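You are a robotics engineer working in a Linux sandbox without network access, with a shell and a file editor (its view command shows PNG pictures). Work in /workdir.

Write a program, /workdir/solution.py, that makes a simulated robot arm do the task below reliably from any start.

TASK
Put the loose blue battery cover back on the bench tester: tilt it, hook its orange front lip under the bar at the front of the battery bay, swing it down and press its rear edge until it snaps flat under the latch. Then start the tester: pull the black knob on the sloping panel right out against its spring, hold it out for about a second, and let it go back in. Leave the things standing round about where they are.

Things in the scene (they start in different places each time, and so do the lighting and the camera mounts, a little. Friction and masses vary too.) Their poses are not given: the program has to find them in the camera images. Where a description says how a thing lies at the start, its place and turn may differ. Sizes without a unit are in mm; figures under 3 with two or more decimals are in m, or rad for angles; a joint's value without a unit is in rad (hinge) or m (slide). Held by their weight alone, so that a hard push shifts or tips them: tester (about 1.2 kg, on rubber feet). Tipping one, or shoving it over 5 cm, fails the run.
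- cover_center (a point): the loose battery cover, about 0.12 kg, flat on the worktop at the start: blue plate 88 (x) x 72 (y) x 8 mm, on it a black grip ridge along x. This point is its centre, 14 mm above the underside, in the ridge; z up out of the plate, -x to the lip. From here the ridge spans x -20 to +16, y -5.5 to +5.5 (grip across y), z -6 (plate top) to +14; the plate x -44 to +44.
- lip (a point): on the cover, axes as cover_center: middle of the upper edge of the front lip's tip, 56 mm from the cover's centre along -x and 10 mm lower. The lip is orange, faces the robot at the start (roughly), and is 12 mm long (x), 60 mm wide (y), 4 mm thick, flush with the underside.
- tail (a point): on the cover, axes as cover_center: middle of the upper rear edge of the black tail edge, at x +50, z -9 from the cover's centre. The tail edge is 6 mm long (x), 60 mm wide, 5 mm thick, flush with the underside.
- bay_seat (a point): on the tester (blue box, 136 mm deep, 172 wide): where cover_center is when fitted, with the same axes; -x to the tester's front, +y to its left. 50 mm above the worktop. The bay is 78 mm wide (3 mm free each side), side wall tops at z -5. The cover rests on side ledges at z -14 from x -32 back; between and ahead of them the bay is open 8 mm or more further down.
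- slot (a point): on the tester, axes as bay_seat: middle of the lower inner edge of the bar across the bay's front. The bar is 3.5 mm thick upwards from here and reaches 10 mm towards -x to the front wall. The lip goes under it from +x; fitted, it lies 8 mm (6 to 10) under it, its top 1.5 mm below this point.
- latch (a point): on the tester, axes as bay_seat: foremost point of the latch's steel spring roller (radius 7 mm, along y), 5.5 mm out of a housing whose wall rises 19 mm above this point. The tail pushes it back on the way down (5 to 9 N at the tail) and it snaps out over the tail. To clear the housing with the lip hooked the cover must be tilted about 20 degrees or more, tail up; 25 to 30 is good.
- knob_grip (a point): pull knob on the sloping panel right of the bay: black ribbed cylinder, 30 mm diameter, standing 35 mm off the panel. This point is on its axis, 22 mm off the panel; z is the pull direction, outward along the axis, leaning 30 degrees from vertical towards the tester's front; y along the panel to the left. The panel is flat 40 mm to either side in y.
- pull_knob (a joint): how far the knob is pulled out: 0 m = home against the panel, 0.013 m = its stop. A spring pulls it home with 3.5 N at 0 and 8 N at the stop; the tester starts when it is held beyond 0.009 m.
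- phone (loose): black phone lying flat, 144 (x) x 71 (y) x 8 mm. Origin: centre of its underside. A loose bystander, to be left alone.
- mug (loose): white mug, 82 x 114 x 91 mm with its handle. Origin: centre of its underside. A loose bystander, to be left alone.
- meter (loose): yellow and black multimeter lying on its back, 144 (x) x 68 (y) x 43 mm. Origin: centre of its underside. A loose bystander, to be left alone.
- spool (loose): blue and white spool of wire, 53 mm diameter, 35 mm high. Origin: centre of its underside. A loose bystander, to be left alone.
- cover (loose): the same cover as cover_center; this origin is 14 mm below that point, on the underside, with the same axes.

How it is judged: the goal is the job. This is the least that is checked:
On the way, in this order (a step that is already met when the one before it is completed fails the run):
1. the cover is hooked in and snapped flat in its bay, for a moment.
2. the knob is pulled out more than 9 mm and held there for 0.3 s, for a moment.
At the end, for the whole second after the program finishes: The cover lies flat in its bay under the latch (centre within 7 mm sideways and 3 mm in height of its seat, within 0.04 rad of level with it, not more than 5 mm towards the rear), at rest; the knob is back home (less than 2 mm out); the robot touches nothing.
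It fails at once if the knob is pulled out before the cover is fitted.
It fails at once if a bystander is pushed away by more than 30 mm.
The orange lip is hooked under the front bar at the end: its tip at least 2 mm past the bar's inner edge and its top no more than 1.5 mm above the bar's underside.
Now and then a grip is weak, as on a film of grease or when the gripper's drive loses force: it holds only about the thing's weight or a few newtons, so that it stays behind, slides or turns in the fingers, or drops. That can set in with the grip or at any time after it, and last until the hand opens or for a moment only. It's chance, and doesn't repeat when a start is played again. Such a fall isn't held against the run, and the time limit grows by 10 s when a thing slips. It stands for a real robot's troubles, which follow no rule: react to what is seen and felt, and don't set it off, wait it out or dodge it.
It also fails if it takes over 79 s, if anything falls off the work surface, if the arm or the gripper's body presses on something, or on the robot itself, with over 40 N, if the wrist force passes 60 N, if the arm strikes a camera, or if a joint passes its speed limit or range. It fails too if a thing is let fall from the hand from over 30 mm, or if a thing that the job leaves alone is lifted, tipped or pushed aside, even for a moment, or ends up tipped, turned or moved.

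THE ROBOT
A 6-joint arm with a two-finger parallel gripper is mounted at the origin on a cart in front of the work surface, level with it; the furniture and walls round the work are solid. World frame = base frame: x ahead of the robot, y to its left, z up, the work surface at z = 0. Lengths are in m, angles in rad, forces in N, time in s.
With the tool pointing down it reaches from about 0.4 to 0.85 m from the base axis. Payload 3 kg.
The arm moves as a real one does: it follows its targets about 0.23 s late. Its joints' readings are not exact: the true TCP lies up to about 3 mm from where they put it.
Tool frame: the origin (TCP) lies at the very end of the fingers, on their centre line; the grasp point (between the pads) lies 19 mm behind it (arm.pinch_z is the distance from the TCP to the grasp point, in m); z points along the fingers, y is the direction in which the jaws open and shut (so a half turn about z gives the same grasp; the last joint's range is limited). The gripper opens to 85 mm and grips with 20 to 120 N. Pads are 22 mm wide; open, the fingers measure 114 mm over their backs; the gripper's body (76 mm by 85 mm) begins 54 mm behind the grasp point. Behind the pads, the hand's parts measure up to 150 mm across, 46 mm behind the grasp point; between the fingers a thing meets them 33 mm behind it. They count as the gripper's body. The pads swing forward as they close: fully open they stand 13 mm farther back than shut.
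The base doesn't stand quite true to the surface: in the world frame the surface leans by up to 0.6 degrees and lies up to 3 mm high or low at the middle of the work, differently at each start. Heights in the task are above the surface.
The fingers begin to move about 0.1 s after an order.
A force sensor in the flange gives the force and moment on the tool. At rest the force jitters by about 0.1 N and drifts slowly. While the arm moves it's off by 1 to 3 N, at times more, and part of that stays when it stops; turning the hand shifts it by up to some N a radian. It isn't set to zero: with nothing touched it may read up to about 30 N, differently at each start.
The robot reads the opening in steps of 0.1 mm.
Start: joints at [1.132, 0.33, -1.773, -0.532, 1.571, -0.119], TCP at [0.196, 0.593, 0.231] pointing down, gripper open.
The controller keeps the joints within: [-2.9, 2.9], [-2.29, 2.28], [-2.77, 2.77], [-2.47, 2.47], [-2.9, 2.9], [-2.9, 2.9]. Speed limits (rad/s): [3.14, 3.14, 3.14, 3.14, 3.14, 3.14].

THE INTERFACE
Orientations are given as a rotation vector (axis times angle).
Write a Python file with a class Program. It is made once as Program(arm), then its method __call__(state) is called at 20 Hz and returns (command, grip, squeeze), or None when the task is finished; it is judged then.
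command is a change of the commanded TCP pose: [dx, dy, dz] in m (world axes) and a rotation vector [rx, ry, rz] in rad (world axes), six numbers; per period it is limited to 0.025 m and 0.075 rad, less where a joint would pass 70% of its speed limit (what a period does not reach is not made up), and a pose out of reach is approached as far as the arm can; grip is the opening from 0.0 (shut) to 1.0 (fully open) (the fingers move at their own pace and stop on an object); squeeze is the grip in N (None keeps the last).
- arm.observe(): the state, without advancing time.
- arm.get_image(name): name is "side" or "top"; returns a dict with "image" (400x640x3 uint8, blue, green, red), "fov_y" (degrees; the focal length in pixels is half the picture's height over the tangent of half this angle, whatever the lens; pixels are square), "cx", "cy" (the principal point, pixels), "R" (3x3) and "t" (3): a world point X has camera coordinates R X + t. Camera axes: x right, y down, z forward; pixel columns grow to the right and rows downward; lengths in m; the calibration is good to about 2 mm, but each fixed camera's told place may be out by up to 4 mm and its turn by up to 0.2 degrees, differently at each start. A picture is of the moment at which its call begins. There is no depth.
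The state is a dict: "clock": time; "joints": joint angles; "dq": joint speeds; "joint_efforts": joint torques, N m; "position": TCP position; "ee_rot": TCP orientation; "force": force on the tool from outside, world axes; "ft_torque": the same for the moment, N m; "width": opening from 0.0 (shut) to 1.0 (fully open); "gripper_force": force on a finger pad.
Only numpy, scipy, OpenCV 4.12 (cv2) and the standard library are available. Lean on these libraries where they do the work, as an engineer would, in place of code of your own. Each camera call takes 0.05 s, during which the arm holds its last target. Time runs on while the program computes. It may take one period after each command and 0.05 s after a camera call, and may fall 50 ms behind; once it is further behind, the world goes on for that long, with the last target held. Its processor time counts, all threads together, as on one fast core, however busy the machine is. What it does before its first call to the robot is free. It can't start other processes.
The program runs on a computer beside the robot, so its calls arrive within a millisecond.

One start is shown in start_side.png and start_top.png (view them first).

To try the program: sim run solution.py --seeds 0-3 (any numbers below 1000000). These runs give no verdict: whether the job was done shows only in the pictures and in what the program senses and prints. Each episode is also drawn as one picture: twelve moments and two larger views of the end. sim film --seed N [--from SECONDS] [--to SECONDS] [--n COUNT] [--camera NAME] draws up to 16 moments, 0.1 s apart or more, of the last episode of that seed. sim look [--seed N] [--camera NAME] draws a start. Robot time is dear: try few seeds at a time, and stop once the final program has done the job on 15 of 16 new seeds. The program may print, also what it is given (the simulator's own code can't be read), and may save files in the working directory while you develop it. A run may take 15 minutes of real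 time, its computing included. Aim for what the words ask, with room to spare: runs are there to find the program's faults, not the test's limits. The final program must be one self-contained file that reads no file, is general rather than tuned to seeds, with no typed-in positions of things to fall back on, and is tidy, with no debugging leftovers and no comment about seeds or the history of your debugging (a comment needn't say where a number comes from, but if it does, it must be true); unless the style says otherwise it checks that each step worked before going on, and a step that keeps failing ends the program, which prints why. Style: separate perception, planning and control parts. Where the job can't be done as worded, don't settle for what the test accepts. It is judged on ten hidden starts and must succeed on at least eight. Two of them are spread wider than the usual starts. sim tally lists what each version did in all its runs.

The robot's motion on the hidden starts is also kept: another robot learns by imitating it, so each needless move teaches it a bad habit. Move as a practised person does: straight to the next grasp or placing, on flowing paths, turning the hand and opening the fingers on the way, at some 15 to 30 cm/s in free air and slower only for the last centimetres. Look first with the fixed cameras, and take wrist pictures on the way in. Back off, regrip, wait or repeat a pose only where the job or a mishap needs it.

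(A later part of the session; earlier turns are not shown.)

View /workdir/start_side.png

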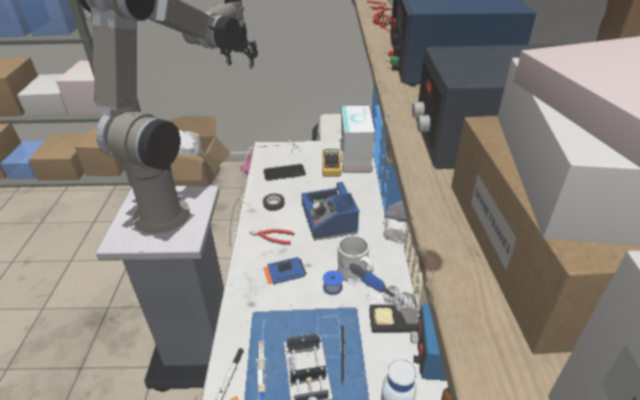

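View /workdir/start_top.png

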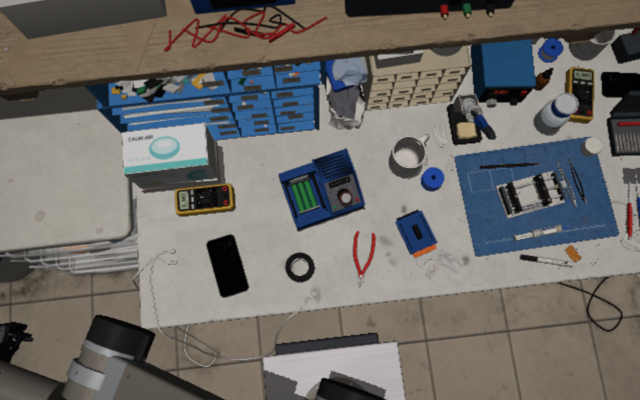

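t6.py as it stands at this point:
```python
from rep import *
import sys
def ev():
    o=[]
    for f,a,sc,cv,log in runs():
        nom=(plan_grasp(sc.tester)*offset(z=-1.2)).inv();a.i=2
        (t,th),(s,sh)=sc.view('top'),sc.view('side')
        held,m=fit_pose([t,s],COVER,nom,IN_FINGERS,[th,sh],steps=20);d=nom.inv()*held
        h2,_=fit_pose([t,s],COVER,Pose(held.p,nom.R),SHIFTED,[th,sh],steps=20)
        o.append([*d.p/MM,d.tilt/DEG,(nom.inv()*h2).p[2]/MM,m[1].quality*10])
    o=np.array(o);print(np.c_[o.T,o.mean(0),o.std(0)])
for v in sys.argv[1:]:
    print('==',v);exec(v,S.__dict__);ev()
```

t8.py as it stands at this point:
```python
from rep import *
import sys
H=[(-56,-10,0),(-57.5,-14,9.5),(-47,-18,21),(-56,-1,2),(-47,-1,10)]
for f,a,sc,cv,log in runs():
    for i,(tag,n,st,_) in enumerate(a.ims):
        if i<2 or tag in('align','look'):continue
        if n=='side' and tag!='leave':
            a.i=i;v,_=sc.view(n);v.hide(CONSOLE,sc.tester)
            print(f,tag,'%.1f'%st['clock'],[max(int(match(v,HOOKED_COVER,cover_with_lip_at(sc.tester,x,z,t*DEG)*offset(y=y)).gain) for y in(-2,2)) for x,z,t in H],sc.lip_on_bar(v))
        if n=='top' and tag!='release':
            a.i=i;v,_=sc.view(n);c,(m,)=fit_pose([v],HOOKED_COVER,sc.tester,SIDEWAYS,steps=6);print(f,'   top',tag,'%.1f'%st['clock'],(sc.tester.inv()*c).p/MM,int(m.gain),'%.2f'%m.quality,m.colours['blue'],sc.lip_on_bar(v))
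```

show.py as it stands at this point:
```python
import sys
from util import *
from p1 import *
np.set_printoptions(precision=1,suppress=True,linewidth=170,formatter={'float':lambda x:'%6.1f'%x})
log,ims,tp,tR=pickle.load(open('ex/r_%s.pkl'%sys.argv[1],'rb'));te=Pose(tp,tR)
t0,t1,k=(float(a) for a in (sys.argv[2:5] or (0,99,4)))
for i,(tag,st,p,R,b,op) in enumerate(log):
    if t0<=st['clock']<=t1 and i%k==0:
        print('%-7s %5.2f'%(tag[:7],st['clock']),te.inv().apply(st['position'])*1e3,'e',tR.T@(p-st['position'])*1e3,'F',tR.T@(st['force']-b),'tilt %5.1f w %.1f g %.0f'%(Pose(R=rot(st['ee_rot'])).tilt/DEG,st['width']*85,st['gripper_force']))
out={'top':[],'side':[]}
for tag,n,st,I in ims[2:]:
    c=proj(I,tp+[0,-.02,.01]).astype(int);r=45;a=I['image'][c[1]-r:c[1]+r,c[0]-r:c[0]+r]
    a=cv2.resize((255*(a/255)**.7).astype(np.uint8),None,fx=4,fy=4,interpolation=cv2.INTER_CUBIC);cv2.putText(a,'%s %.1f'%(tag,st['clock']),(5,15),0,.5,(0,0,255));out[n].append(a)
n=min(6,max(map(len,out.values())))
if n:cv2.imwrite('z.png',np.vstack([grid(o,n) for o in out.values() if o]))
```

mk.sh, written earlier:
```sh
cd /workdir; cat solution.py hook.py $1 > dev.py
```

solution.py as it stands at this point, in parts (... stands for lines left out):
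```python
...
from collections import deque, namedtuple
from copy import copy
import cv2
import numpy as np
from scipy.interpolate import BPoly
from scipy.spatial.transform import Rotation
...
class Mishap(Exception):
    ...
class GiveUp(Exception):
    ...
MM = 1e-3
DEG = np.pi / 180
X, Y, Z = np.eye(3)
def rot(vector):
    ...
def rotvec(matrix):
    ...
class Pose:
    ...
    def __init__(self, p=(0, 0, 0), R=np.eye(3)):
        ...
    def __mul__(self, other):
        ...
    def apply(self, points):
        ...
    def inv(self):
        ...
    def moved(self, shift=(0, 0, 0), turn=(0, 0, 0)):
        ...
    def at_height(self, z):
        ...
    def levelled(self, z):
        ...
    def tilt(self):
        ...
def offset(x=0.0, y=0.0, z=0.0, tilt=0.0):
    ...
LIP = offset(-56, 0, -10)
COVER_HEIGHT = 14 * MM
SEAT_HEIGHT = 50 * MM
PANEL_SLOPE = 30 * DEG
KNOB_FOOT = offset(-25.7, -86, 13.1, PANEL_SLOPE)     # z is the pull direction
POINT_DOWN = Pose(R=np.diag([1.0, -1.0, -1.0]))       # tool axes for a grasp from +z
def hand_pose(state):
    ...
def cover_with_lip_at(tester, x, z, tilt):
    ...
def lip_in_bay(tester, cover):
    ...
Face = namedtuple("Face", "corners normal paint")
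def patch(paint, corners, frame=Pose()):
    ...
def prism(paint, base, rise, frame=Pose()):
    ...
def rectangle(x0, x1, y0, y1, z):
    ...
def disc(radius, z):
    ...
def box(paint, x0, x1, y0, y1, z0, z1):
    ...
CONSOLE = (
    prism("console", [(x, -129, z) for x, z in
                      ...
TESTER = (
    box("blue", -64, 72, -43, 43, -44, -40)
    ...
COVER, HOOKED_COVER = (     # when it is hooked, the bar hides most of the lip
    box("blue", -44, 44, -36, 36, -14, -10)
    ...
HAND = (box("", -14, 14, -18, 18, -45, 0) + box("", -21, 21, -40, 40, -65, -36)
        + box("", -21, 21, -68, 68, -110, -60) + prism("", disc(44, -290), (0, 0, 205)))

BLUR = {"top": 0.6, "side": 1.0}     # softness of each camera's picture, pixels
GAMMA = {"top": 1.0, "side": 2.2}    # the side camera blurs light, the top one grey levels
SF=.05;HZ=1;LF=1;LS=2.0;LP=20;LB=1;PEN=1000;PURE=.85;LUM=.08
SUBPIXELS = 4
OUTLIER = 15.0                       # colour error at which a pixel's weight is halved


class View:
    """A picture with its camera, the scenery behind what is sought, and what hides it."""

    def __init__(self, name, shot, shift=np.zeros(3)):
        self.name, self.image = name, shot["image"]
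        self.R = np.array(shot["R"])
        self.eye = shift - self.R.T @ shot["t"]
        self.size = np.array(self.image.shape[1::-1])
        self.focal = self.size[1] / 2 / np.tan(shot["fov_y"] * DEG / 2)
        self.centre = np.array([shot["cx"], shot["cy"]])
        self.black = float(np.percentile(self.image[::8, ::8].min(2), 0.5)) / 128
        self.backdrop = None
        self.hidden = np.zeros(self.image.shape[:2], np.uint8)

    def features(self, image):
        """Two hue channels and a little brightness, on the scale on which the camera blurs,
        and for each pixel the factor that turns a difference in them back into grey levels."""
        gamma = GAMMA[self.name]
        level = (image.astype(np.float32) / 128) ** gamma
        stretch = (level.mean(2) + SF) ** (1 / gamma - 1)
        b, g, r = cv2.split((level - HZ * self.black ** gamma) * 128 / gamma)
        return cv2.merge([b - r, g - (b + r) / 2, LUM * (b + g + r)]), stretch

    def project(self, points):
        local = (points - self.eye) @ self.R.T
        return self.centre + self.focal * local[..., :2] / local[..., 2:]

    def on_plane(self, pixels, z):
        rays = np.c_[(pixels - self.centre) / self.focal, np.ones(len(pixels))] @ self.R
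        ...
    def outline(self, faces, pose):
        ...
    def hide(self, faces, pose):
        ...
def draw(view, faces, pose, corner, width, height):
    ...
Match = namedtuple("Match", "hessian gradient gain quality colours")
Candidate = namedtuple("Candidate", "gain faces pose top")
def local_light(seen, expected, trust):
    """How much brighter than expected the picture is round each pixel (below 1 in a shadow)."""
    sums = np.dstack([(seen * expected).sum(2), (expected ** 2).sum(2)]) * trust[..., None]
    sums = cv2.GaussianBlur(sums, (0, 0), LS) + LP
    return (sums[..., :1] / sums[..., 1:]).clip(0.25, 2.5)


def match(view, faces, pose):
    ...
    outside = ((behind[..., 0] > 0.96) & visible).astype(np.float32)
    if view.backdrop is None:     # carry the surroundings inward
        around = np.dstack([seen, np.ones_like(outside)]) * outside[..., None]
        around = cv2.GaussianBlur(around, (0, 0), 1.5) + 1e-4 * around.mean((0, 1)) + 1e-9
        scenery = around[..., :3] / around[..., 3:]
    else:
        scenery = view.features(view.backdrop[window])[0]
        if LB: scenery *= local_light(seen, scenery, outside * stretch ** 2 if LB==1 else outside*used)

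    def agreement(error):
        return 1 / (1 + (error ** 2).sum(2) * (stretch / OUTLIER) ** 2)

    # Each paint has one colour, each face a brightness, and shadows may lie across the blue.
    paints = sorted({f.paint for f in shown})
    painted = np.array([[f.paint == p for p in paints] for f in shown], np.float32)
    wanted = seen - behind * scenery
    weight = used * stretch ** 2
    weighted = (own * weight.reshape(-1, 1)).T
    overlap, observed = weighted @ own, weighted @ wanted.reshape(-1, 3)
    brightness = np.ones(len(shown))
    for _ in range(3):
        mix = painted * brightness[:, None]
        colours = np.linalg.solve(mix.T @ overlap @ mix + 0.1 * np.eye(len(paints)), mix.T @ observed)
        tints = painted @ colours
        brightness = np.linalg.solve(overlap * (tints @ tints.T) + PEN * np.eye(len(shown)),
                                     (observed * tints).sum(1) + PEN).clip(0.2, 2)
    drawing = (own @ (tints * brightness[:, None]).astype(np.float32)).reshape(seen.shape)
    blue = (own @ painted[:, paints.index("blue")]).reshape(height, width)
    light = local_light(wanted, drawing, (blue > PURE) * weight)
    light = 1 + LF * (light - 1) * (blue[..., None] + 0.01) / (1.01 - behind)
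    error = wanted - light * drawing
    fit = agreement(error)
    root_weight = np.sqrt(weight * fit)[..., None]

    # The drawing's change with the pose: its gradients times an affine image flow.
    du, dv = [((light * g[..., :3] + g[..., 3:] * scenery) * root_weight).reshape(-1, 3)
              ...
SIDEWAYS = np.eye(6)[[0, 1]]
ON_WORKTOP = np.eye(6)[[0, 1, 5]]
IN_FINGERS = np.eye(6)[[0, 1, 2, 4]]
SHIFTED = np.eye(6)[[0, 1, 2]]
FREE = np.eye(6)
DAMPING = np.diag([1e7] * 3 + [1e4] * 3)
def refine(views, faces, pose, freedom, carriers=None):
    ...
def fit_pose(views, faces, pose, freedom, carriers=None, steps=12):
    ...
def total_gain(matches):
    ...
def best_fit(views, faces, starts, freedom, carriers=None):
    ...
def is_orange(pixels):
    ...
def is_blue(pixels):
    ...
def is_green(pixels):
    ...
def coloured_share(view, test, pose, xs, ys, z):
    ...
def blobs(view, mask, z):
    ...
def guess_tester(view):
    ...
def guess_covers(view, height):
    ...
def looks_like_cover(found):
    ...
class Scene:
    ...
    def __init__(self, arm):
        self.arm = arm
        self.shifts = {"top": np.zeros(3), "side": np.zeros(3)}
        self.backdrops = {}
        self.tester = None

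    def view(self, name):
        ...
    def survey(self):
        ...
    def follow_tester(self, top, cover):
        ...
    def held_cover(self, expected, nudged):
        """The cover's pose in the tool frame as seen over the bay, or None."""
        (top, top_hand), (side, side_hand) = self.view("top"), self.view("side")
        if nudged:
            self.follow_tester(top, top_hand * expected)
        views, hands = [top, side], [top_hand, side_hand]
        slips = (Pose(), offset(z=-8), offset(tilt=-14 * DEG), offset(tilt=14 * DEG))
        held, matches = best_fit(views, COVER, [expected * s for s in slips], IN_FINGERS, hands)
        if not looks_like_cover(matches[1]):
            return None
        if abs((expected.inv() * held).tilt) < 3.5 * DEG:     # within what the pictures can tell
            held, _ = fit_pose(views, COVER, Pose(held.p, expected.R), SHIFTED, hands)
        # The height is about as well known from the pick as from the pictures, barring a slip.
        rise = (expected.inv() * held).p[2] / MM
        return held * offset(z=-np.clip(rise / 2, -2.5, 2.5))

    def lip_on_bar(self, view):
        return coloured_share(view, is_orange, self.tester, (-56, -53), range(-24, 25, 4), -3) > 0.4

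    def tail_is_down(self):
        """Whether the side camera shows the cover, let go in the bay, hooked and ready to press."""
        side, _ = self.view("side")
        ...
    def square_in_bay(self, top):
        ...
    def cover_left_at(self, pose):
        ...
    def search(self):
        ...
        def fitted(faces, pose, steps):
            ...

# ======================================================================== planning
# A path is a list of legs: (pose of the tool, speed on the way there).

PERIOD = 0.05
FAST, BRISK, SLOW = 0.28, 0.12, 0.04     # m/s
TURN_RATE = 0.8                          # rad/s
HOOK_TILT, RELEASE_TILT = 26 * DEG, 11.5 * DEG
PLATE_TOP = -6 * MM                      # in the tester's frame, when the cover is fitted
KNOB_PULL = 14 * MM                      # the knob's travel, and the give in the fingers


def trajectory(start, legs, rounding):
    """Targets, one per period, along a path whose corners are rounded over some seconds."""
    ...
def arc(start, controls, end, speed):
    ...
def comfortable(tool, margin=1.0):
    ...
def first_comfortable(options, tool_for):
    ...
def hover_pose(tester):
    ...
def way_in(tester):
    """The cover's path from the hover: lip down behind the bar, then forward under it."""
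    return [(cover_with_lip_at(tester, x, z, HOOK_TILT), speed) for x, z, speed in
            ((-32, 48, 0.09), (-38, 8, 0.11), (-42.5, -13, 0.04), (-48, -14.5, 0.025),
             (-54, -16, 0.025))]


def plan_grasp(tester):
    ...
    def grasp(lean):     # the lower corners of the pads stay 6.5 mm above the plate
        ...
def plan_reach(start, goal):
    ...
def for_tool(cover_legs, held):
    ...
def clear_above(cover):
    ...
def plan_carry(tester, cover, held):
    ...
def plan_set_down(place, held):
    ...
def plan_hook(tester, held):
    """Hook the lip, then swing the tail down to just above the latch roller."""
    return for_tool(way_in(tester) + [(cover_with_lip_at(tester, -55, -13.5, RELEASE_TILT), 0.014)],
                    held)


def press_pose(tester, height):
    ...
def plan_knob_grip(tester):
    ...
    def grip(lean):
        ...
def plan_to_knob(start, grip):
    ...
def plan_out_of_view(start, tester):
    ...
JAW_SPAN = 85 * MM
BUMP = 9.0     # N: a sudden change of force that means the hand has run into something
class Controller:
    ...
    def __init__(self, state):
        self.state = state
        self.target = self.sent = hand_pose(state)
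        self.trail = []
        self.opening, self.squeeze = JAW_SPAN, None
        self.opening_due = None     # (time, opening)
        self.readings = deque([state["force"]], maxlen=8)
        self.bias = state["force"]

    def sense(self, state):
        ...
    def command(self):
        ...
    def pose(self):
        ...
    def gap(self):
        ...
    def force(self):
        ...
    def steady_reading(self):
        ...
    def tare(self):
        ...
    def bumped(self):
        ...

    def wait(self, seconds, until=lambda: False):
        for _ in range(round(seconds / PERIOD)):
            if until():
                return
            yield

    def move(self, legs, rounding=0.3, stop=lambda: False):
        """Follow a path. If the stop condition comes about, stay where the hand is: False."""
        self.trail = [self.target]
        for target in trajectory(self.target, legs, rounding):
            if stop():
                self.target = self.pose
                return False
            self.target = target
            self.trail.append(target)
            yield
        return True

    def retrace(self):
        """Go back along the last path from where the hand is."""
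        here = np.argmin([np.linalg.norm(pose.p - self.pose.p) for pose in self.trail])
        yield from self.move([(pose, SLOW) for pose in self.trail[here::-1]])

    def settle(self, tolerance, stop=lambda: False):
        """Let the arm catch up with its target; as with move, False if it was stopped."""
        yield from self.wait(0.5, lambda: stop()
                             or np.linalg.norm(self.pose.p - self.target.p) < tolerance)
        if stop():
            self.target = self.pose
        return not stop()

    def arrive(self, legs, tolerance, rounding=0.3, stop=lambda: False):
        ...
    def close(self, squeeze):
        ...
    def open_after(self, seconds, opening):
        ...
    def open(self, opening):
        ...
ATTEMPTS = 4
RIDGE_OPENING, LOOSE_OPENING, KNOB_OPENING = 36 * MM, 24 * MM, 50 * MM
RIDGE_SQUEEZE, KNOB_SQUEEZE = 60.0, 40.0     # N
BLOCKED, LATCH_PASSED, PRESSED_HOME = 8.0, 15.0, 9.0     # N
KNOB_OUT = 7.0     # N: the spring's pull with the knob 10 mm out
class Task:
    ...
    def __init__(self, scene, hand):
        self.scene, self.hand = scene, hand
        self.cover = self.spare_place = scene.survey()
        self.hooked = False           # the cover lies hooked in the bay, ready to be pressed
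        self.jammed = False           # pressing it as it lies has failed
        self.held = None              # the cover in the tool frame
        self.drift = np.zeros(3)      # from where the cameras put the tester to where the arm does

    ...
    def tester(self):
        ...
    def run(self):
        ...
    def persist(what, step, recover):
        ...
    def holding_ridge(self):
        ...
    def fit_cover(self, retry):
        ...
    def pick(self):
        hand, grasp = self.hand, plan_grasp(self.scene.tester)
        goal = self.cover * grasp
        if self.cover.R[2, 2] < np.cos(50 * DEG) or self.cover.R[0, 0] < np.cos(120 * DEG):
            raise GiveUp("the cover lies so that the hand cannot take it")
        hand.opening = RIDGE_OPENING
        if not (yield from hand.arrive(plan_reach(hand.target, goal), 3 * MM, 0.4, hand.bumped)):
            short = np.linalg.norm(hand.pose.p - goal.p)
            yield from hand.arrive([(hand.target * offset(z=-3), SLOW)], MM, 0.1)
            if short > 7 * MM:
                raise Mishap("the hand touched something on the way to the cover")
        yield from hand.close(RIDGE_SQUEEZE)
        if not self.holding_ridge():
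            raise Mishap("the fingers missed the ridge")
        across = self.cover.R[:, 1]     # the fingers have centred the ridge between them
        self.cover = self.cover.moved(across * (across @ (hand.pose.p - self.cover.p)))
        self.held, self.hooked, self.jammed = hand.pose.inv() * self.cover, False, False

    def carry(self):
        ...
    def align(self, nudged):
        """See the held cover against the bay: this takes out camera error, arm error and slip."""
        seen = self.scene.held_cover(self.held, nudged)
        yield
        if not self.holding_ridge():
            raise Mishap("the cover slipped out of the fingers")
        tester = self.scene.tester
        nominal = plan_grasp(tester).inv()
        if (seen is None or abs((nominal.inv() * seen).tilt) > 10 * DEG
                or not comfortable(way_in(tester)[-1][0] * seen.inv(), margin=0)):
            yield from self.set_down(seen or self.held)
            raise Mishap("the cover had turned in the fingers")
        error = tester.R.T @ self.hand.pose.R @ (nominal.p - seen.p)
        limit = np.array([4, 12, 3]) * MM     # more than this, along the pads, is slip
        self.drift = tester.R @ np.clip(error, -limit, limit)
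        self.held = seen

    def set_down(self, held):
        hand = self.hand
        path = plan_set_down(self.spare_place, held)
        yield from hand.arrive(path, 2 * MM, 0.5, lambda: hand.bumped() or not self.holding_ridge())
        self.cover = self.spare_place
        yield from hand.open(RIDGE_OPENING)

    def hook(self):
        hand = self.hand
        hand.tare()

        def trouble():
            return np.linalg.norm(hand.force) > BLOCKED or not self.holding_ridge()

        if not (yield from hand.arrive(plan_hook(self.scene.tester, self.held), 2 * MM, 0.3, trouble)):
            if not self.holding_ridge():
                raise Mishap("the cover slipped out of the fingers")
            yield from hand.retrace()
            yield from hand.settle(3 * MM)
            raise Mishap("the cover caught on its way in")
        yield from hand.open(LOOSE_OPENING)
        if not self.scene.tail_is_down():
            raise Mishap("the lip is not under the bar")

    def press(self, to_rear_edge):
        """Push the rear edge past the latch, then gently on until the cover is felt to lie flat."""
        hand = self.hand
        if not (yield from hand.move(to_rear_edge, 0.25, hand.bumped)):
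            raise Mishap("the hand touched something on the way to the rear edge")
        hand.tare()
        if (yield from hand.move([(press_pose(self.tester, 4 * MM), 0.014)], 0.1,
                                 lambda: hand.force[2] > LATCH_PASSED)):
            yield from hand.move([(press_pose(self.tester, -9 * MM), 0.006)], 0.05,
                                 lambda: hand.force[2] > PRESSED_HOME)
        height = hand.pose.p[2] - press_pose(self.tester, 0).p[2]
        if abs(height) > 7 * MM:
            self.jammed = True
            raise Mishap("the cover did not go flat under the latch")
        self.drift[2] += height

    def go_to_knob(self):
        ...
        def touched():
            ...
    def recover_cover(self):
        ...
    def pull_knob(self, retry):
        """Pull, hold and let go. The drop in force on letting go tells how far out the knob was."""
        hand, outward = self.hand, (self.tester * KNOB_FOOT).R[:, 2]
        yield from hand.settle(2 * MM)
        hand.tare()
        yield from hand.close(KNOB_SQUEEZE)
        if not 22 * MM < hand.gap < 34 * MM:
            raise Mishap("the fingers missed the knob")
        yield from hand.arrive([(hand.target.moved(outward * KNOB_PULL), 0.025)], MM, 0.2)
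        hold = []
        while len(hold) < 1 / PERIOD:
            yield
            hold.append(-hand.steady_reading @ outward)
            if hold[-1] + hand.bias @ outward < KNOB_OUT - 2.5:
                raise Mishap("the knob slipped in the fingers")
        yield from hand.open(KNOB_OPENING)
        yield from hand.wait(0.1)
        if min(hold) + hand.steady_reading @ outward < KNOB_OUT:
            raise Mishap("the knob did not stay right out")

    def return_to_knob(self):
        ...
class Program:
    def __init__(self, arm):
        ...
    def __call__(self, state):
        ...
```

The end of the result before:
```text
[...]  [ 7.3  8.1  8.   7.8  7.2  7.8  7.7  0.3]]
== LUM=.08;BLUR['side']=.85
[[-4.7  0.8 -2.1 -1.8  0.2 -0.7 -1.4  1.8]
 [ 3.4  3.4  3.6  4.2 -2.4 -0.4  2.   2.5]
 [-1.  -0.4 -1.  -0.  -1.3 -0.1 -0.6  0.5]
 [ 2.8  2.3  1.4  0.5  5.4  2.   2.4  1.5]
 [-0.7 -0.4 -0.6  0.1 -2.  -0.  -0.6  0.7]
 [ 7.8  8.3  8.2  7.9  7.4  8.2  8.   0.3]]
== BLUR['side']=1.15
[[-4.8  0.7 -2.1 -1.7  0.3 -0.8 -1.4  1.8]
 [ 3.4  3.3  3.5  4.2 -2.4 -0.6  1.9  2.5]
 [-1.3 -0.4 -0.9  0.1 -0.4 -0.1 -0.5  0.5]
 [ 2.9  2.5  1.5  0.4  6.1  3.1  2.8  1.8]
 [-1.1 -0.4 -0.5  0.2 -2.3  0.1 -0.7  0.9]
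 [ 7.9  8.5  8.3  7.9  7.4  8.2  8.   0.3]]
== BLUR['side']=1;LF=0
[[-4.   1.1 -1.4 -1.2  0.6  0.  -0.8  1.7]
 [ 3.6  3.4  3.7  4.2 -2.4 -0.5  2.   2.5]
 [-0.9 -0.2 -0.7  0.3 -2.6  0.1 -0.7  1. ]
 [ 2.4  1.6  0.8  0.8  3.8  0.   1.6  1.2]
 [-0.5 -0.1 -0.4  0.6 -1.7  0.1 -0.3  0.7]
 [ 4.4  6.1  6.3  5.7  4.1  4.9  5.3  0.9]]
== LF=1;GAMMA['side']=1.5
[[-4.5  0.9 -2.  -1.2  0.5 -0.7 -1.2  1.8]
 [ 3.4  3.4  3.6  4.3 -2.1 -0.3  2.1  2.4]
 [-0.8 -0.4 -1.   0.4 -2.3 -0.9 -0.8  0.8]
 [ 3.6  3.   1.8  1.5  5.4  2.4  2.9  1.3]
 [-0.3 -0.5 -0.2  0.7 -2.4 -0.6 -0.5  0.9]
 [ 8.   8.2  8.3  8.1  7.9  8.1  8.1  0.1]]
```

```bash
cd /workdir; export OMP_NUM_THREADS=1; python3 t6.py "LB=2;SF=.3;LUM=.15;OUTLIER=20" "LUM=.25;OUTLIER=28" "LUM=.2;OUTLIER=22;SF=.6" "LB=0" "LB=2;LS=3" "LS=2;PEN=5000" "PEN=1000;HZ=0"
```

```text
== LB=2;SF=.3;LUM=.15;OUTLIER=20
[[-4.3  1.  -1.9 -1.6  0.5 -0.5 -1.1  1.7]
 [ 3.3  3.4  3.3  4.1 -2.5 -0.4  1.9  2.4]
 [-0.2 -0.1 -0.1  0.6 -1.2  0.2 -0.1  0.5]
 [ 1.9  1.8  1.1  0.2  2.9  1.   1.5  0.9]
 [ 0.  -0.   0.1  0.5 -1.3  0.2 -0.1  0.6]
 [ 8.6  9.1  8.9  8.9  8.6  8.9  8.8  0.2]]
== LUM=.25;OUTLIER=28
[[-4.   1.1 -1.6 -1.7  0.8 -0.3 -1.   1.7]
 [ 3.2  3.4  2.9  4.  -2.7 -0.3  1.7  2.4]
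 [ 0.6  0.1  1.   1.  -0.6  0.5  0.4  0.6]
 [ 1.5  1.1  1.   0.1  1.9  0.4  1.   0.6]
 [ 0.7  0.4  1.1  1.  -0.6  0.6  0.5  0.6]
 [ 8.9  9.2  9.1  9.2  9.   9.1  9.1  0.1]]
== LUM=.2;OUTLIER=22;SF=.6
[[-4.1  1.1 -1.7 -1.8  0.6 -0.4 -1.1  1.7]
 [ 3.2  3.4  3.   4.  -2.6 -0.4  1.8  2.4]
 [ 0.3  0.   0.7  0.8 -1.   0.5  0.2  0.6]
 [ 1.6  1.3  1.1  0.1  2.1  0.5  1.1  0.7]
 [ 0.5  0.1  0.8  0.9 -0.9  0.5  0.3  0.6]
 [ 9.   9.2  9.   9.2  9.   9.1  9.1  0.1]]
== LB=0
[[-4.2  0.9 -1.8 -2.   0.5 -0.5 -1.2  1.7]
 [ 3.2  3.4  2.7  4.1 -2.6 -0.4  1.7  2.4]
 [ 0.2  0.2  0.7  0.9 -1.   0.8  0.3  0.6]
 [ 1.8  1.8  0.7  0.5  2.7  0.1  1.3  0.9]
 [ 0.2  0.5  0.8  0.9 -1.   0.8  0.4  0.7]
 [ 9.   9.2  9.   9.1  9.   9.   9.   0.1]]
== LB=2;LS=3
[[-4.1  1.1 -1.6 -1.8  0.6 -0.4 -1.   1.7]
 [ 3.2  3.5  3.1  4.1 -2.6 -0.4  1.8  2.4]
 [ 0.2  0.   0.7  0.8 -1.   0.6  0.2  0.6]
 [ 1.7  1.3  1.   0.2  2.2  0.5  1.1  0.7]
 [ 0.4  0.1  0.7  0.9 -0.9  0.5  0.3  0.6]
 [ 8.9  9.2  9.   9.   8.9  9.   9.   0.1]]
== LS=2;PEN=5000
[[-4.1  1.1 -1.7 -1.9  0.7 -0.4 -1.1  1.7]
 [ 3.2  3.5  3.1  4.1 -2.6 -0.4  1.8  2.4]
 [ 0.4  0.1  0.6  0.9 -1.   0.5  0.3  0.6]
 [ 1.6  1.2  1.   0.2  2.   0.5  1.1  0.6]
 [ 0.6  0.2  0.8  1.  -0.9  0.5  0.4  0.6]
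 [ 9.1  9.3  9.   9.2  9.   9.1  9.1  0.1]]
== PEN=1000;HZ=0
[[-4.1  1.1 -1.7 -1.8  0.6 -0.4 -1.   1.7]
 [ 3.2  3.5  3.1  4.  -2.6 -0.3  1.8  2.4]
 [ 0.3  0.1  0.7  0.8 -1.   0.5  0.2  0.6]
 [ 1.7  1.3  1.1  0.1  2.1  0.4  1.1  0.7]
 [ 0.5  0.2  0.8  0.9 -0.9  0.5  0.3  0.6]
 [ 8.9  9.3  8.9  9.2  9.   9.   9.   0.1]]
```

```bash
cd /workdir; python3 - <<'E'
def rep(a,b,new):
    global s
    i=s.index(a);j=s.index(b,i);s=s[:i]+new+s[j:]
def sub(a,b):
    global s
    assert a in s,a
    s=s.replace(a,b)
s=open('p1.py').read()
rep("SF=.05","SUBPIXELS","")
sub("OUTLIER = 15.0","OUTLIER = 24.0")
rep("        self.black =","        self.backdrop","")
rep("        gamma = GAMMA","    def project",'''        gamma = GAMMA[self.name]
        level = (image.astype(np.float32) / 128) ** gamma
        stretch = (level.mean(2) + 0.5) ** (1 / gamma - 1)
        b, g, r = cv2.split(level * 128 / gamma)
        return cv2.merge([b - r, g - (b + r) / 2, 0.22 * (b + g + r)]), stretch

''')
sub("Two hue channels and a little brightness, on the scale on which the camera blurs,\n        and for each pixel the factor that turns a difference in them back into grey levels.","Two hue channels and the brightness, on the scale on which the camera blurs, and\n        for each pixel about the factor that turns a difference in them into grey levels.")
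sub("(0, 0), LS) + LP","(0, 0), 2.0) + 20")
sub("if LB: scenery *= local_light(seen, scenery, outside * stretch ** 2 if LB==1 else outside*used)","scenery *= local_light(seen, scenery, outside * used)")
sub("PEN * np.eye","FACE_STIFFNESS * np.eye");sub("+ PEN)","+ FACE_STIFFNESS)");sub("blue > PURE","blue > 0.85");sub("1 + LF * (light","1 + (light")
sub("OUTLIER = 24.0","FACE_STIFFNESS = 2000.0              # holds the brightness of barely seen faces at 1\nOUTLIER = 24.0")
open('p1.py','w').write(s)
s=open('p2.py').read()
rep("        # The height is about","    def lip_on_bar","        return held\n\n")
sub("(-42.5, -13, 0.04), (-48, -14.5, 0.025),\n             (-54, -16, 0.025)","(-42.5, -12.5, 0.04), (-48, -14, 0.025),\n             (-54, -15, 0.025)")
sub("-55, -13.5, RELEASE_TILT","-55.5, -12.5, RELEASE_TILT");sub("26 * DEG, 11.5 * DEG","26 * DEG, 12 * DEG")
sub("        self.trail = []\n","")
rep("    def move(self","    def settle",'''    def follow(self, targets, stop=lambda: False):
        """Send targets in turn. If the stop condition comes about, stay where the hand is: False."""
        for target in targets:
            if stop():
                self.target = self.pose
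                return False
            self.target = target
            yield
        return True

    def move(self, legs, rounding=0.3, stop=lambda: False):
        return (yield from self.follow(trajectory(self.target, legs, rounding), stop))

    def retrace(self, targets):
        """Go back along a path from where the hand is."""
        here = np.argmin([np.linalg.norm(pose.p - self.pose.p) for pose in targets])
        yield from self.follow(targets[here::-1])

''')
rep("    def hook(self)","        yield from hand.open(LOOSE",'''    def hook(self):
        hand, tester = self.hand, self.scene.tester
        targets = trajectory(hand.target, plan_hook(tester, self.held), 0.3)

        def lip(tool):
            return tester.inv() * tool * self.held * LIP

        def trouble():
            return np.linalg.norm(hand.force) > BLOCKED or not self.holding_ridge()

        # The joints stick a little, so the plate goes between the walls only once it is centred.
        entry = next(i for i, target in enumerate(targets) if lip(target).p[2] < 0)
        hand.tare()
        yield from hand.follow(targets[:entry], trouble)
        yield from hand.wait(0.8, lambda: abs(lip(hand.pose).p[1]) < 1.6 * MM or trouble())
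        if (yield from hand.follow(targets[entry:], trouble)):
            yield from hand.settle(3 * MM, trouble)
        if not self.holding_ridge():
            raise Mishap("the cover slipped out of the fingers")
        if lip(hand.pose).p[0] > -52 * MM or lip(hand.pose).tilt > 19 * DEG:
            yield from hand.retrace(targets)
            yield from hand.settle(5 * MM)
            raise Mishap("the cover caught on its way in")
''')
sub("(press_pose(self.tester, 4 * MM), 0.014)","(press_pose(self.tester, 4 * MM), 0.017)");sub("-9 * MM), 0.006","-9 * MM), 0.008")
sub('''        if min(hold) + hand.steady_reading @ outward < KNOB_OUT:''','''        pull = np.array(hold) + hand.steady_reading @ outward
        if np.median(pull) < KNOB_OUT or pull.min() < KNOB_OUT - 1:''')
sub('''        self.held = None              # the cover in the tool frame
''','''        self.picked = None            # the cover in the tool frame, as picked up
        self.held = None              # the same, as last seen
''')
sub('''        self.held, self.hooked, self.jammed = hand.pose.inv() * self.cover, False, False
''','''        self.held = self.picked = hand.pose.inv() * self.cover
        self.hooked = self.jammed = False
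''')
sub("        nominal = plan_grasp(tester).inv()\n","");sub("nominal.inv() * seen","self.picked.inv() * seen");sub("(nominal.p - seen.p)","(self.picked.p - seen.p)")
open('p2.py','w').write(s)
E
cat p1.py p2.py > solution.py; export OMP_NUM_THREADS=1; sed -i "s#in runs():#in runs('ex0/r_*'):#" t8.py; python3 t8.py; python3 t6.py 0; sh mk.sh; sim run dev.py --seeds 1,6,7,9
```

```text
ex0/r_0.00783.pkl hook 10.7 [56, 68, 15, 54, 11] False
ex0/r_0.00783.pkl    top recover_cover 16.8 [-2.   0.3  0. ] 763 0.93 [72.2 -9.4 41.7] False
ex0/r_0.00783.pkl recover_cover 16.9 [118, 100, -3, 49, -54] False
ex0/r_0.01422.pkl hook 10.8 [20, 23, 9, 20, 7] False
ex0/r_0.01422.pkl    top recover_cover 12.9 [-6.2 -0.7  0. ] 753 0.91 [104.3 -17.2  56.4] False
ex0/r_0.01422.pkl recover_cover 13.0 [37, 60, 1, 31, -31] False
ex0/r_0.01422.pkl    top recover_cover 18.9 [-7.2 -3.8  0. ] 635 0.89 [ 97.6 -16.1  52.7] False
ex0/r_0.01422.pkl recover_cover 18.9 [15, 24, -15, -2, -52] False
ex0/r_0.01823.pkl hook 11.3 [56, 77, 28, 72, 33] False
ex0/r_0.01823.pkl    top recover_cover 13.5 [-3.5  1.5  0. ] 762 0.93 [ 74.6 -12.5  40.8] False
ex0/r_0.01823.pkl recover_cover 13.6 [30, 63, -9, 29, -24] False
ex0/r_0.01823.pkl    top go_to_knob 20.4 [-3.6  0.9  0. ] 665 0.92 [ 70.  -11.7  38.7] False
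ex0/r_0.02049.pkl release 10.6 [41, 65, 44, 63, 29] False
ex0/r_0.02049.pkl release 11.0 [40, 50, 10, 43, 3] False
ex0/r_0.02049.pkl    top leave 19.6 [-9.1  5.2  0. ] 763 0.95 [-13.9   0.9  62.8] False
ex0/r_0.02049.pkl    top leave 20.6 [-2.9  0.8  0. ] 463 0.94 [ 80.  -12.3  44.6] False
ex0/r_0.02049.pkl    top leave 22.1 [-2.5  0.7  0. ] 657 0.92 [ 81.3 -12.4  45.2] False
ex0/r_0.02058.pkl release 9.0 [33, 64, 24, 61, 25] False
ex0/r_0.02058.pkl release 9.4 [33, 44, 2, 34, -7] False
ex0/r_0.02058.pkl    top leave 18.0 [-7.3  7.2  0. ] 764 0.93 [-21.2   0.5  71.5] False
ex0/r_0.02058.pkl    top leave 18.9 [-2.9  1.   0. ] 537 0.88 [ 83.7 -13.1  45.6] False
ex0/r_0.02058.pkl    top leave 20.4 [-2.8  1.2  0. ] 667 0.89 [ 95.3 -14.7  52.1] False
ex0/r_0.03147.pkl hook 10.6 [45, 62, 21, 52, 9] False
ex0/r_0.03147.pkl    top recover_cover 12.9 [-3.2  0.6  0. ] 762 0.92 [110.7 -12.4  62.6] False
ex0/r_0.03147.pkl recover_cover 12.9 [29, 69, -9, 32, -35] False
ex0/r_0.03147.pkl hook 20.9 [46, 64, 29, 55, 17] False
ex0/r_0.03147.pkl    top recover_cover 23.1 [-2.7  2.2  0. ] 708 0.89 [109.1 -12.2  61.7] False
ex0/r_0.03147.pkl recover_cover 23.2 [33, 84, 14, 49, -8] False
ex0/r_0.03147.pkl    top recover_cover 30.5 [-2.4  2.2  0. ] 687 0.90 [100.5 -11.7  56.9] False
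ex0/r_0.03147.pkl recover_cover 30.6 [95, 74, 19, 74, -7] False
== 0
[[-4.   1.1 -1.7 -1.8  0.6 -0.3 -1.   1.7]
 [ 3.2  3.5  3.   4.  -2.7 -0.3  1.8  2.4]
 [ 0.5  0.1  0.9  0.9 -0.8  0.5  0.3  0.6]
 [ 1.6  1.2  1.1  0.2  2.   0.4  1.1  0.6]
 [ 0.6  0.3  0.9  1.  -0.7  0.6  0.4  0.6]
 [ 8.9  9.3  9.   9.2  9.   9.   9.   0.1]]
seed 1: ran (20.03 s, 0.08 s of it while the program computed)
  peaks (forces smoothed over 0.04 s; joint_speed as a share of its limit): {'wrist_N': 13.91, 'joint_speed': 0.41}
  printed:
     pick 0.0-4.9 tester [501.42 -15.73  50.  ] 13 cover [ 451.6  -227.55   14.  ] lean 3
      fit held [-1.31  4.01  0.7 ] 0.4 [(251, 0.95), (428, 0.91)]
     align 7.2-7.4 drift [ 1.57 -4.   -0.13]
     hook 7.4-10.9 Fmax [1.44 1.34 4.58] Fmin [-0.14 -0.53 -0.44]
     press 10.9-13.4 drift [ 1.57 -4.   -1.09]
     pull_knob 15.1-17.9 pull 8.6 (pre-tare 8.0)
    Done: the cover is fitted and the knob was pulled.
    key 0.00783
seed 6: ran (18.1 s)
  peaks (forces smoothed over 0.04 s; joint_speed as a share of its limit): {'wrist_N': 13.07, 'joint_speed': 0.48}
  printed:
     pick 0.0-4.0 tester [557.35 -37.64  50.  ] -4 cover [515.38 169.37  14.  ] lean 3
      fit held [ 1.46  3.53 -0.08] 1.3 [(286, 0.96), (413, 0.93)]
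     align 6.2-6.3 drift [-1.48 -3.53 -0.7 ]
     hook 6.3-9.4 Fmax [0.96 2.52 5.55] Fmin [-1.99 -1.36 -1.61]
     press 9.4-11.6 drift [-1.48 -3.53  1.21]
     pull_knob 13.2-16.0 pull 7.5 (pre-tare 8.2)
    Done: the cover is fitted and the knob was pulled.
    key -0.01259
seed 7: ran (33.46 s, 0.06 s of it while the program computed)
  peaks (forces smoothed over 0.04 s; joint_speed as a share of its limit): {'wrist_N': 31.75, 'joint_speed': 0.52}
  printed:
     pick 0.0-4.7 tester [566.41 -15.09  50.  ] -8 cover [ 411.98 -188.3    14.  ] lean 3
      fit held [-3.95  3.29 -0.06] 1.6 [(214, 0.94), (363, 0.89)]
     align 7.2-7.3 drift [ 3.43 -3.26  1.51]
     hook 7.3-12.1 Fmax [ 0.98  1.15 11.5 ] Fmin [-1.2  -0.88 -1.91]
    Attempt 1 to fit the cover: the cover caught on its way in.
      fit held [-0.2   0.21 -0.14] 1.6 [(246, 0.93), (355, 0.9)]
     align 12.1-12.2 drift [ 3.4  -3.5   1.58]
     hook 12.2-17.0 Fmax [ 1.27  2.28 11.59] Fmin [-2.17 -0.94 -1.25]
    Attempt 2 to fit the cover: the cover caught on its way in.
      fit held [-0.19  0.05 -0.14] 1.7 [(247, 0.93), (355, 0.9)]
     align 17.0-17.2 drift [ 3.42 -3.55  1.64]
     hook 17.2-19.9 Fmax [ 1.14  1.98 13.28] Fmin [-2.16 -0.31 -1.18]
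     press 19.9-20.2 drift [ 3.42 -3.55  1.64]
    Attempt 3 to fit the cover: the hand touched something on the way to the rear edge.
     press 22.4-26.6 drift [ 3.42 -3.55  1.47]
     pull_knob 28.3-31.3 pull 7.9 (pre-tare 8.6)
    Done: the cover is fitted and the knob was pulled.
    key -0.00978
seed 9: ran (18.25 s)
  peaks (forces smoothed over 0.04 s; joint_speed as a share of its limit): {'wrist_N': 14.11, 'joint_speed': 0.3}
  printed:
     pick 0.0-3.1 tester [478.82  38.25  50.  ] -10 cover [384.61 275.53  14.  ] lean 9
      fit held [-1.1   2.97  0.67] 1.1 [(209, 0.92), (285, 0.9)]
     align 5.6-5.8 drift [ 1.29 -3.   -0.24]
     hook 5.8-9.0 Fmax [2.88 1.21 6.15] Fmin [-1.45 -2.05 -1.16]
     press 9.0-11.6 drift [ 1.29 -3.   -1.59]
     pull_knob 13.2-16.1 pull 8.2 (pre-tare 8.4)
    Done: the cover is fitted and the knob was pulled.
    key -0.01479
seed 1 drawn, picture: /workdir/pics/film_30_1.png
seed 6 drawn, picture: /workdir/pics/film_30_6.png
seed 7 drawn, picture: /workdir/pics/film_30_7.png
seed 9 drawn, picture: /workdir/pics/film_30_9.png
4 run
```

```bash
cd /workdir; python3 show.py -0.00978 8.3 10.2 2; python3 show.py -0.01259 7.3 11.8 2;  python3 show.py -0.00978 19 20.5 2
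```

View /workdir/z.png

```text
hook     8.36 [   5.7   -0.7   39.0] e [  -0.3   -2.6   -3.5] F [   1.0    0.7   -0.1] tilt  23.1 w 9.0 g 61
hook     8.46 [   5.5   -1.7   37.3] e [  -0.5   -1.5   -3.7] F [   0.3    0.1   -0.1] tilt  23.1 w 9.0 g 61
hook     8.56 [   5.5   -2.6   36.6] e [  -1.3   -0.7   -6.9] F [   0.7   -0.1    0.7] tilt  23.1 w 9.0 g 61
hook     8.66 [   5.2   -3.1   35.0] e [  -1.9   -0.2   -9.1] F [   0.3    0.1    0.1] tilt  23.2 w 9.0 g 61
hook     8.76 [   4.6   -3.0   32.2] e [  -2.7   -0.3   -9.2] F [   0.1   -0.2    0.6] tilt  23.2 w 9.0 g 61
hook     8.86 [   3.8   -3.1   28.9] e [  -4.0   -0.2   -7.1] F [   0.6    0.3   -0.1] tilt  23.2 w 9.0 g 61
hook     8.96 [   3.0   -3.1   26.2] e [  -5.6   -0.1   -5.0] F [   0.4    0.8    0.3] tilt  23.2 w 9.0 g 61
hook     9.06 [   2.7   -3.2   25.1] e [  -7.8   -0.1   -4.4] F [   0.1    0.9   -0.1] tilt  23.4 w 9.0 g 61
hook     9.16 [   1.5   -3.2   24.4] e [  -8.9   -0.1   -4.2] F [   0.6    0.7    0.1] tilt  23.5 w 9.0 g 61
hook     9.26 [  -1.7   -3.1   22.9] e [  -6.6   -0.1   -3.5] F [  -0.1   -0.2   -0.9] tilt  23.4 w 9.0 g 61
hook     9.36 [  -4.6   -3.1   21.6] e [  -3.3   -0.2   -3.3] F [  -0.2   -0.4   -0.5] tilt  23.1 w 9.0 g 61
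hook     9.46 [  -6.6   -3.0   19.7] e [  -0.5   -0.2   -2.6] F [  -0.2   -0.1    0.2] tilt  22.6 w 9.0 g 61
hook     9.56 [  -8.1   -3.0   17.1] e [   1.7   -0.3   -1.2] F [   0.5    1.1    0.1] tilt  21.2 w 9.0 g 61
hook     9.66 [ -10.2   -2.9   14.5] e [   4.5   -0.4    0.2] F [  -0.4    0.1    3.0] tilt  19.5 w 9.0 g 61
hook     9.76 [ -10.2   -2.9   13.1] e [   5.2   -0.4    0.4] F [  -0.3    0.2    6.4] tilt  17.8 w 9.0 g 62
hook     9.86 [  -9.2   -2.9   12.2] e [   3.1   -0.3    3.1] F [  -0.8    0.8   10.3] tilt  16.1 w 9.0 g 62
hook     9.96 [  -8.8   -3.0   11.8] e [   2.0   -0.3    4.7] F [  -0.4    0.4   10.0] tilt  15.1 w 9.0 g 62
hook    10.06 [  -8.0   -3.0   13.1] e [   0.4   -0.3    4.6] F [  -0.5    0.5   -0.5] tilt  15.4 w 9.0 g 61
hook    10.16 [  -5.7   -3.0   16.8] e [  -2.5   -0.2    2.1] F [   0.2    0.0   -1.0] tilt  17.0 w 9.0 g 61
hook     7.30 [   1.2   -3.2   41.6] e [  -1.6   -0.4  -12.8] F [  -0.1    0.2    1.1] tilt  23.0 w 9.2 g 61
hook     7.40 [  -0.3   -3.1   35.9] e [  -1.0   -0.5  -11.0] F [   0.6   -0.0    0.5] tilt  22.9 w 9.2 g 61
hook     7.50 [  -1.7   -3.0   31.1] e [  -0.8   -0.6   -9.4] F [  -0.0   -0.8   -0.0] tilt  22.9 w 9.2 g 61
hook     7.60 [  -2.2   -3.1   27.4] e [  -2.3   -0.5   -7.3] F [   0.2   -0.5    0.3] tilt  23.0 w 9.2 g 61
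hook     7.70 [  -2.6   -3.2   24.3] e [  -4.2   -0.4   -5.0] F [   0.4    0.8    1.0] tilt  23.0 w 9.2 g 61
hook     7.80 [  -3.2   -3.4   22.5] e [  -6.1   -0.2   -3.7] F [   0.0   -0.3    0.2] tilt  23.2 w 9.2 g 61
hook     7.90 [  -3.2   -3.7   22.3] e [  -8.4    0.2   -3.9] F [   0.1   -0.2    0.5] tilt  23.5 w 9.2 g 61
hook     8.00 [  -5.3   -3.7   21.5] e [  -7.7    0.2   -3.7] F [   0.9   -0.7    0.2] tilt  23.5 w 9.2 g 61
hook     8.10 [  -8.3   -3.6   20.2] e [  -4.5    0.0   -3.5] F [  -0.1   -0.7    1.3] tilt  23.3 w 9.2 g 61
hook     8.20 [ -10.6   -3.2   18.6] e [  -1.4   -0.3   -3.1] F [  -0.1   -0.5    0.9] tilt  22.9 w 9.2 g 61
hook     8.30 [ -12.2   -3.0   15.9] e [   0.9   -0.6   -1.6] F [   0.1   -0.2   -0.8] tilt  21.5 w 9.2 g 61
hook     8.40 [ -14.2   -3.3   13.3] e [   3.7   -0.3   -0.1] F [   0.4   -0.0    0.2] tilt  19.7 w 9.2 g 61
hook     8.50 [ -14.9   -4.5   11.2] e [   5.1    1.0    0.7] F [   0.0    0.1   -0.1] tilt  17.7 w 9.2 g 61
hook     8.60 [ -14.2   -5.9    9.9] e [   5.2    2.4    0.9] F [  -0.4    0.2   -0.1] tilt  15.8 w 9.2 g 61
hook     8.70 [ -13.4   -5.9    8.7] e [   4.9    2.4    1.4] F [  -0.2    1.4    2.7] tilt  13.9 w 9.2 g 62
hook     8.80 [ -12.6   -5.8    7.6] e [   4.2    2.3    2.2] F [  -1.7    1.0    3.6] tilt  12.0 w 9.2 g 62
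hook     8.90 [ -12.1   -5.8    6.9] e [   3.6    2.3    2.9] F [  -1.5    0.8    5.3] tilt  10.5 w 9.2 g 62
hook     9.00 [ -11.8   -5.8    6.6] e [   3.4    2.2    3.2] F [  -1.5    2.2    4.9] tilt   9.7 w 9.2 g 62
hook     9.10 [ -11.2   -5.7    7.0] e [   2.8    2.2    2.9] F [  -0.5   -0.9    0.0] tilt   9.2 w 9.2 g 61
hook     9.20 [ -10.2   -4.8    8.1] e [   1.7    1.3    1.8] F [  -0.4   -1.1   -1.4] tilt   9.1 w 9.2 g 61
hook     9.30 [  -9.4   -4.1    9.1] e [   0.9    0.6    0.8] F [   0.3   -1.4   -1.1] tilt   9.1 w 9.2 g 61
press    9.40 [  -8.8   -3.7    9.8] e [   0.7    0.1    0.0] F [   0.4   -1.5    0.1] tilt   9.2 w 22.4 g 0
press    9.55 [  -8.4   -3.4   10.2] e [   4.9   -0.2   -0.2] F [   0.0   -1.0    0.6] tilt   9.2 w 24.0 g 0
press    9.65 [  -7.7   -3.3   10.3] e [  12.8   -0.2    0.1] F [  -0.0   -0.4    0.3] tilt   9.0 w 24.0 g 0
press    9.75 [  -4.6   -3.3   10.2] e [  18.6   -0.2    0.6] F [  -0.6   -1.1    0.5] tilt   8.2 w 24.0 g 0
press    9.85 [   1.5   -3.3   10.0] e [  20.5   -0.2    1.1] F [  -1.2    0.0   -0.0] tilt   6.6 w 24.0 g 0
press    9.95 [   9.1   -3.4   10.0] e [  16.2   -0.2    1.3] F [  -0.3   -0.7   -0.2] tilt   4.6 w 24.0 g 0
press   10.05 [  16.5   -3.4   10.4] e [   9.1   -0.1    0.5] F [   0.2    0.4    0.9] tilt   2.7 w 24.0 g 0
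press   10.15 [  21.4   -3.3   11.0] e [   4.2   -0.2   -1.8] F [   0.5   -0.5    0.6] tilt   1.3 w 24.0 g 0
press   10.25 [  23.8   -3.3   11.0] e [   1.7   -0.3   -3.5] F [   0.4   -0.5   -0.3] tilt   0.6 w 24.0 g 0
press   10.35 [  25.2   -3.3   11.2] e [   0.4   -0.2   -5.4] F [  -0.8   -0.2   -0.2] tilt   0.4 w 24.0 g 0
press   10.45 [  26.4   -3.5   11.9] e [  -0.9   -0.1   -7.8] F [  -0.5   -0.0   -0.1] tilt   0.5 w 24.0 g 0
press   10.55 [  26.5   -3.4   10.7] e [  -1.0   -0.1   -8.3] F [   0.1    0.0    0.5] tilt   0.4 w 24.0 g 0
press   10.65 [  25.3   -3.3    7.0] e [   0.2   -0.2   -6.3] F [   1.3   -1.2    2.1] tilt   0.0 w 24.0 g 1
press   10.75 [  25.2   -3.3    4.5] e [   0.4   -0.3   -5.5] F [   0.4   -0.8    1.7] tilt  -0.1 w 24.0 g 1
press   10.85 [  25.3   -3.3    2.5] e [   0.2   -0.2   -5.0] F [   1.2   -0.4    1.5] tilt  -0.0 w 24.0 g 0
press   10.95 [  25.5   -3.3    0.7] e [   0.0   -0.2   -3.8] F [  -0.1   -0.5    0.9] tilt  -0.0 w 24.0 g 0
press   11.05 [  25.5   -3.3   -0.8] e [   0.0   -0.2   -3.1] F [  -0.3   -0.6    0.5] tilt   0.0 w 24.0 g 0
press   11.15 [  25.6   -3.3   -1.9] e [  -0.1   -0.2   -2.8] F [   0.5   -0.3    0.1] tilt   0.0 w 24.0 g 0
press   11.25 [  25.7   -3.3   -2.7] e [  -0.2   -0.2   -2.8] F [   0.6   -0.4    0.6] tilt   0.0 w 24.0 g 0
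press   11.35 [  25.7   -3.3   -3.5] e [  -0.2   -0.2   -2.8] F [   0.5   -0.6    0.7] tilt   0.1 w 24.0 g 0
press   11.45 [  25.7   -3.3   -4.4] e [  -0.2   -0.2   -2.7] F [   0.2   -0.4    0.6] tilt   0.1 w 24.0 g 0
go_to_k 11.55 [  26.0   -3.4   -4.8] e [  -0.0   -0.0    0.5] F [  -2.0    0.1    9.0] tilt   0.1 w 24.0 g 4
go_to_k 11.65 [  26.4   -3.4   -4.9] e [  -1.0   -0.5    7.0] F [  -3.0   -0.1   12.6] tilt   0.2 w 24.0 g 6
go_to_k 11.75 [  26.5   -3.4   -4.7] e [  -3.5   -2.8   21.8] F [  -1.0   -0.2    5.0] tilt   0.3 w 24.0 g 2
hook    19.06 [  -0.2   -3.5   23.7] e [  -7.8   -0.1   -3.7] F [   0.6    0.4   -0.3] tilt  23.4 w 9.0 g 61
hook    19.16 [  -3.3   -3.5   22.4] e [  -4.8   -0.1   -3.5] F [   0.5    0.1   -0.4] tilt  23.3 w 9.0 g 61
hook    19.26 [  -5.7   -3.4   21.0] e [  -1.7   -0.2   -3.2] F [   0.3    0.6    1.4] tilt  23.0 w 9.0 g 61
hook    19.36 [  -7.5   -3.3   18.2] e [   0.8   -0.2   -1.6] F [   0.1    1.2    0.3] tilt  21.9 w 9.0 g 61
hook    19.46 [  -9.2   -3.3   15.9] e [   3.2   -0.3   -0.5] F [   0.4    0.3   -0.1] tilt  20.3 w 9.0 g 61
hook    19.56 [ -10.5   -3.3   13.6] e [   5.2   -0.3    0.6] F [  -0.8    1.0    4.5] tilt  18.5 w 9.0 g 61
hook    19.66 [  -9.7   -3.3   12.7] e [   5.1   -0.3    0.2] F [  -1.4    0.7    7.4] tilt  16.9 w 9.0 g 62
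hook    19.76 [  -8.7   -3.3   11.8] e [  -0.5    0.0    0.5] F [  -1.4    0.5   11.6] tilt  15.2 w 9.0 g 62
hook    19.86 [  -8.8   -3.5   10.6] e [  -0.4    0.2    1.6] F [   0.9    0.7   -0.8] tilt  14.2 w 14.9 g 0
press   20.01 [  -8.7   -3.6   10.7] e [   1.4    0.2    1.6] F [  -0.2    0.4    0.2] tilt  14.3 w 24.0 g 0
press   20.11 [  -8.0   -3.6   12.0] e [   7.8    0.2    0.5] F [   0.5    0.7    0.4] tilt  14.5 w 24.0 g 0
recover 20.21 [  -6.7   -3.7   11.4] e [  -1.0    0.1    0.7] F [  -0.3    2.2    1.4] tilt  14.1 w 24.0 g 0
recover 20.31 [  -5.4   -4.0   10.5] e [  -2.3    0.4    1.5] F [   0.2    0.9    0.0] tilt  13.2 w 29.9 g 0
recover 20.41 [  -5.1   -4.0   11.5] e [  -2.6    0.4    1.3] F [  -0.3    0.3    0.6] tilt  13.2 w 36.0 g 0
```

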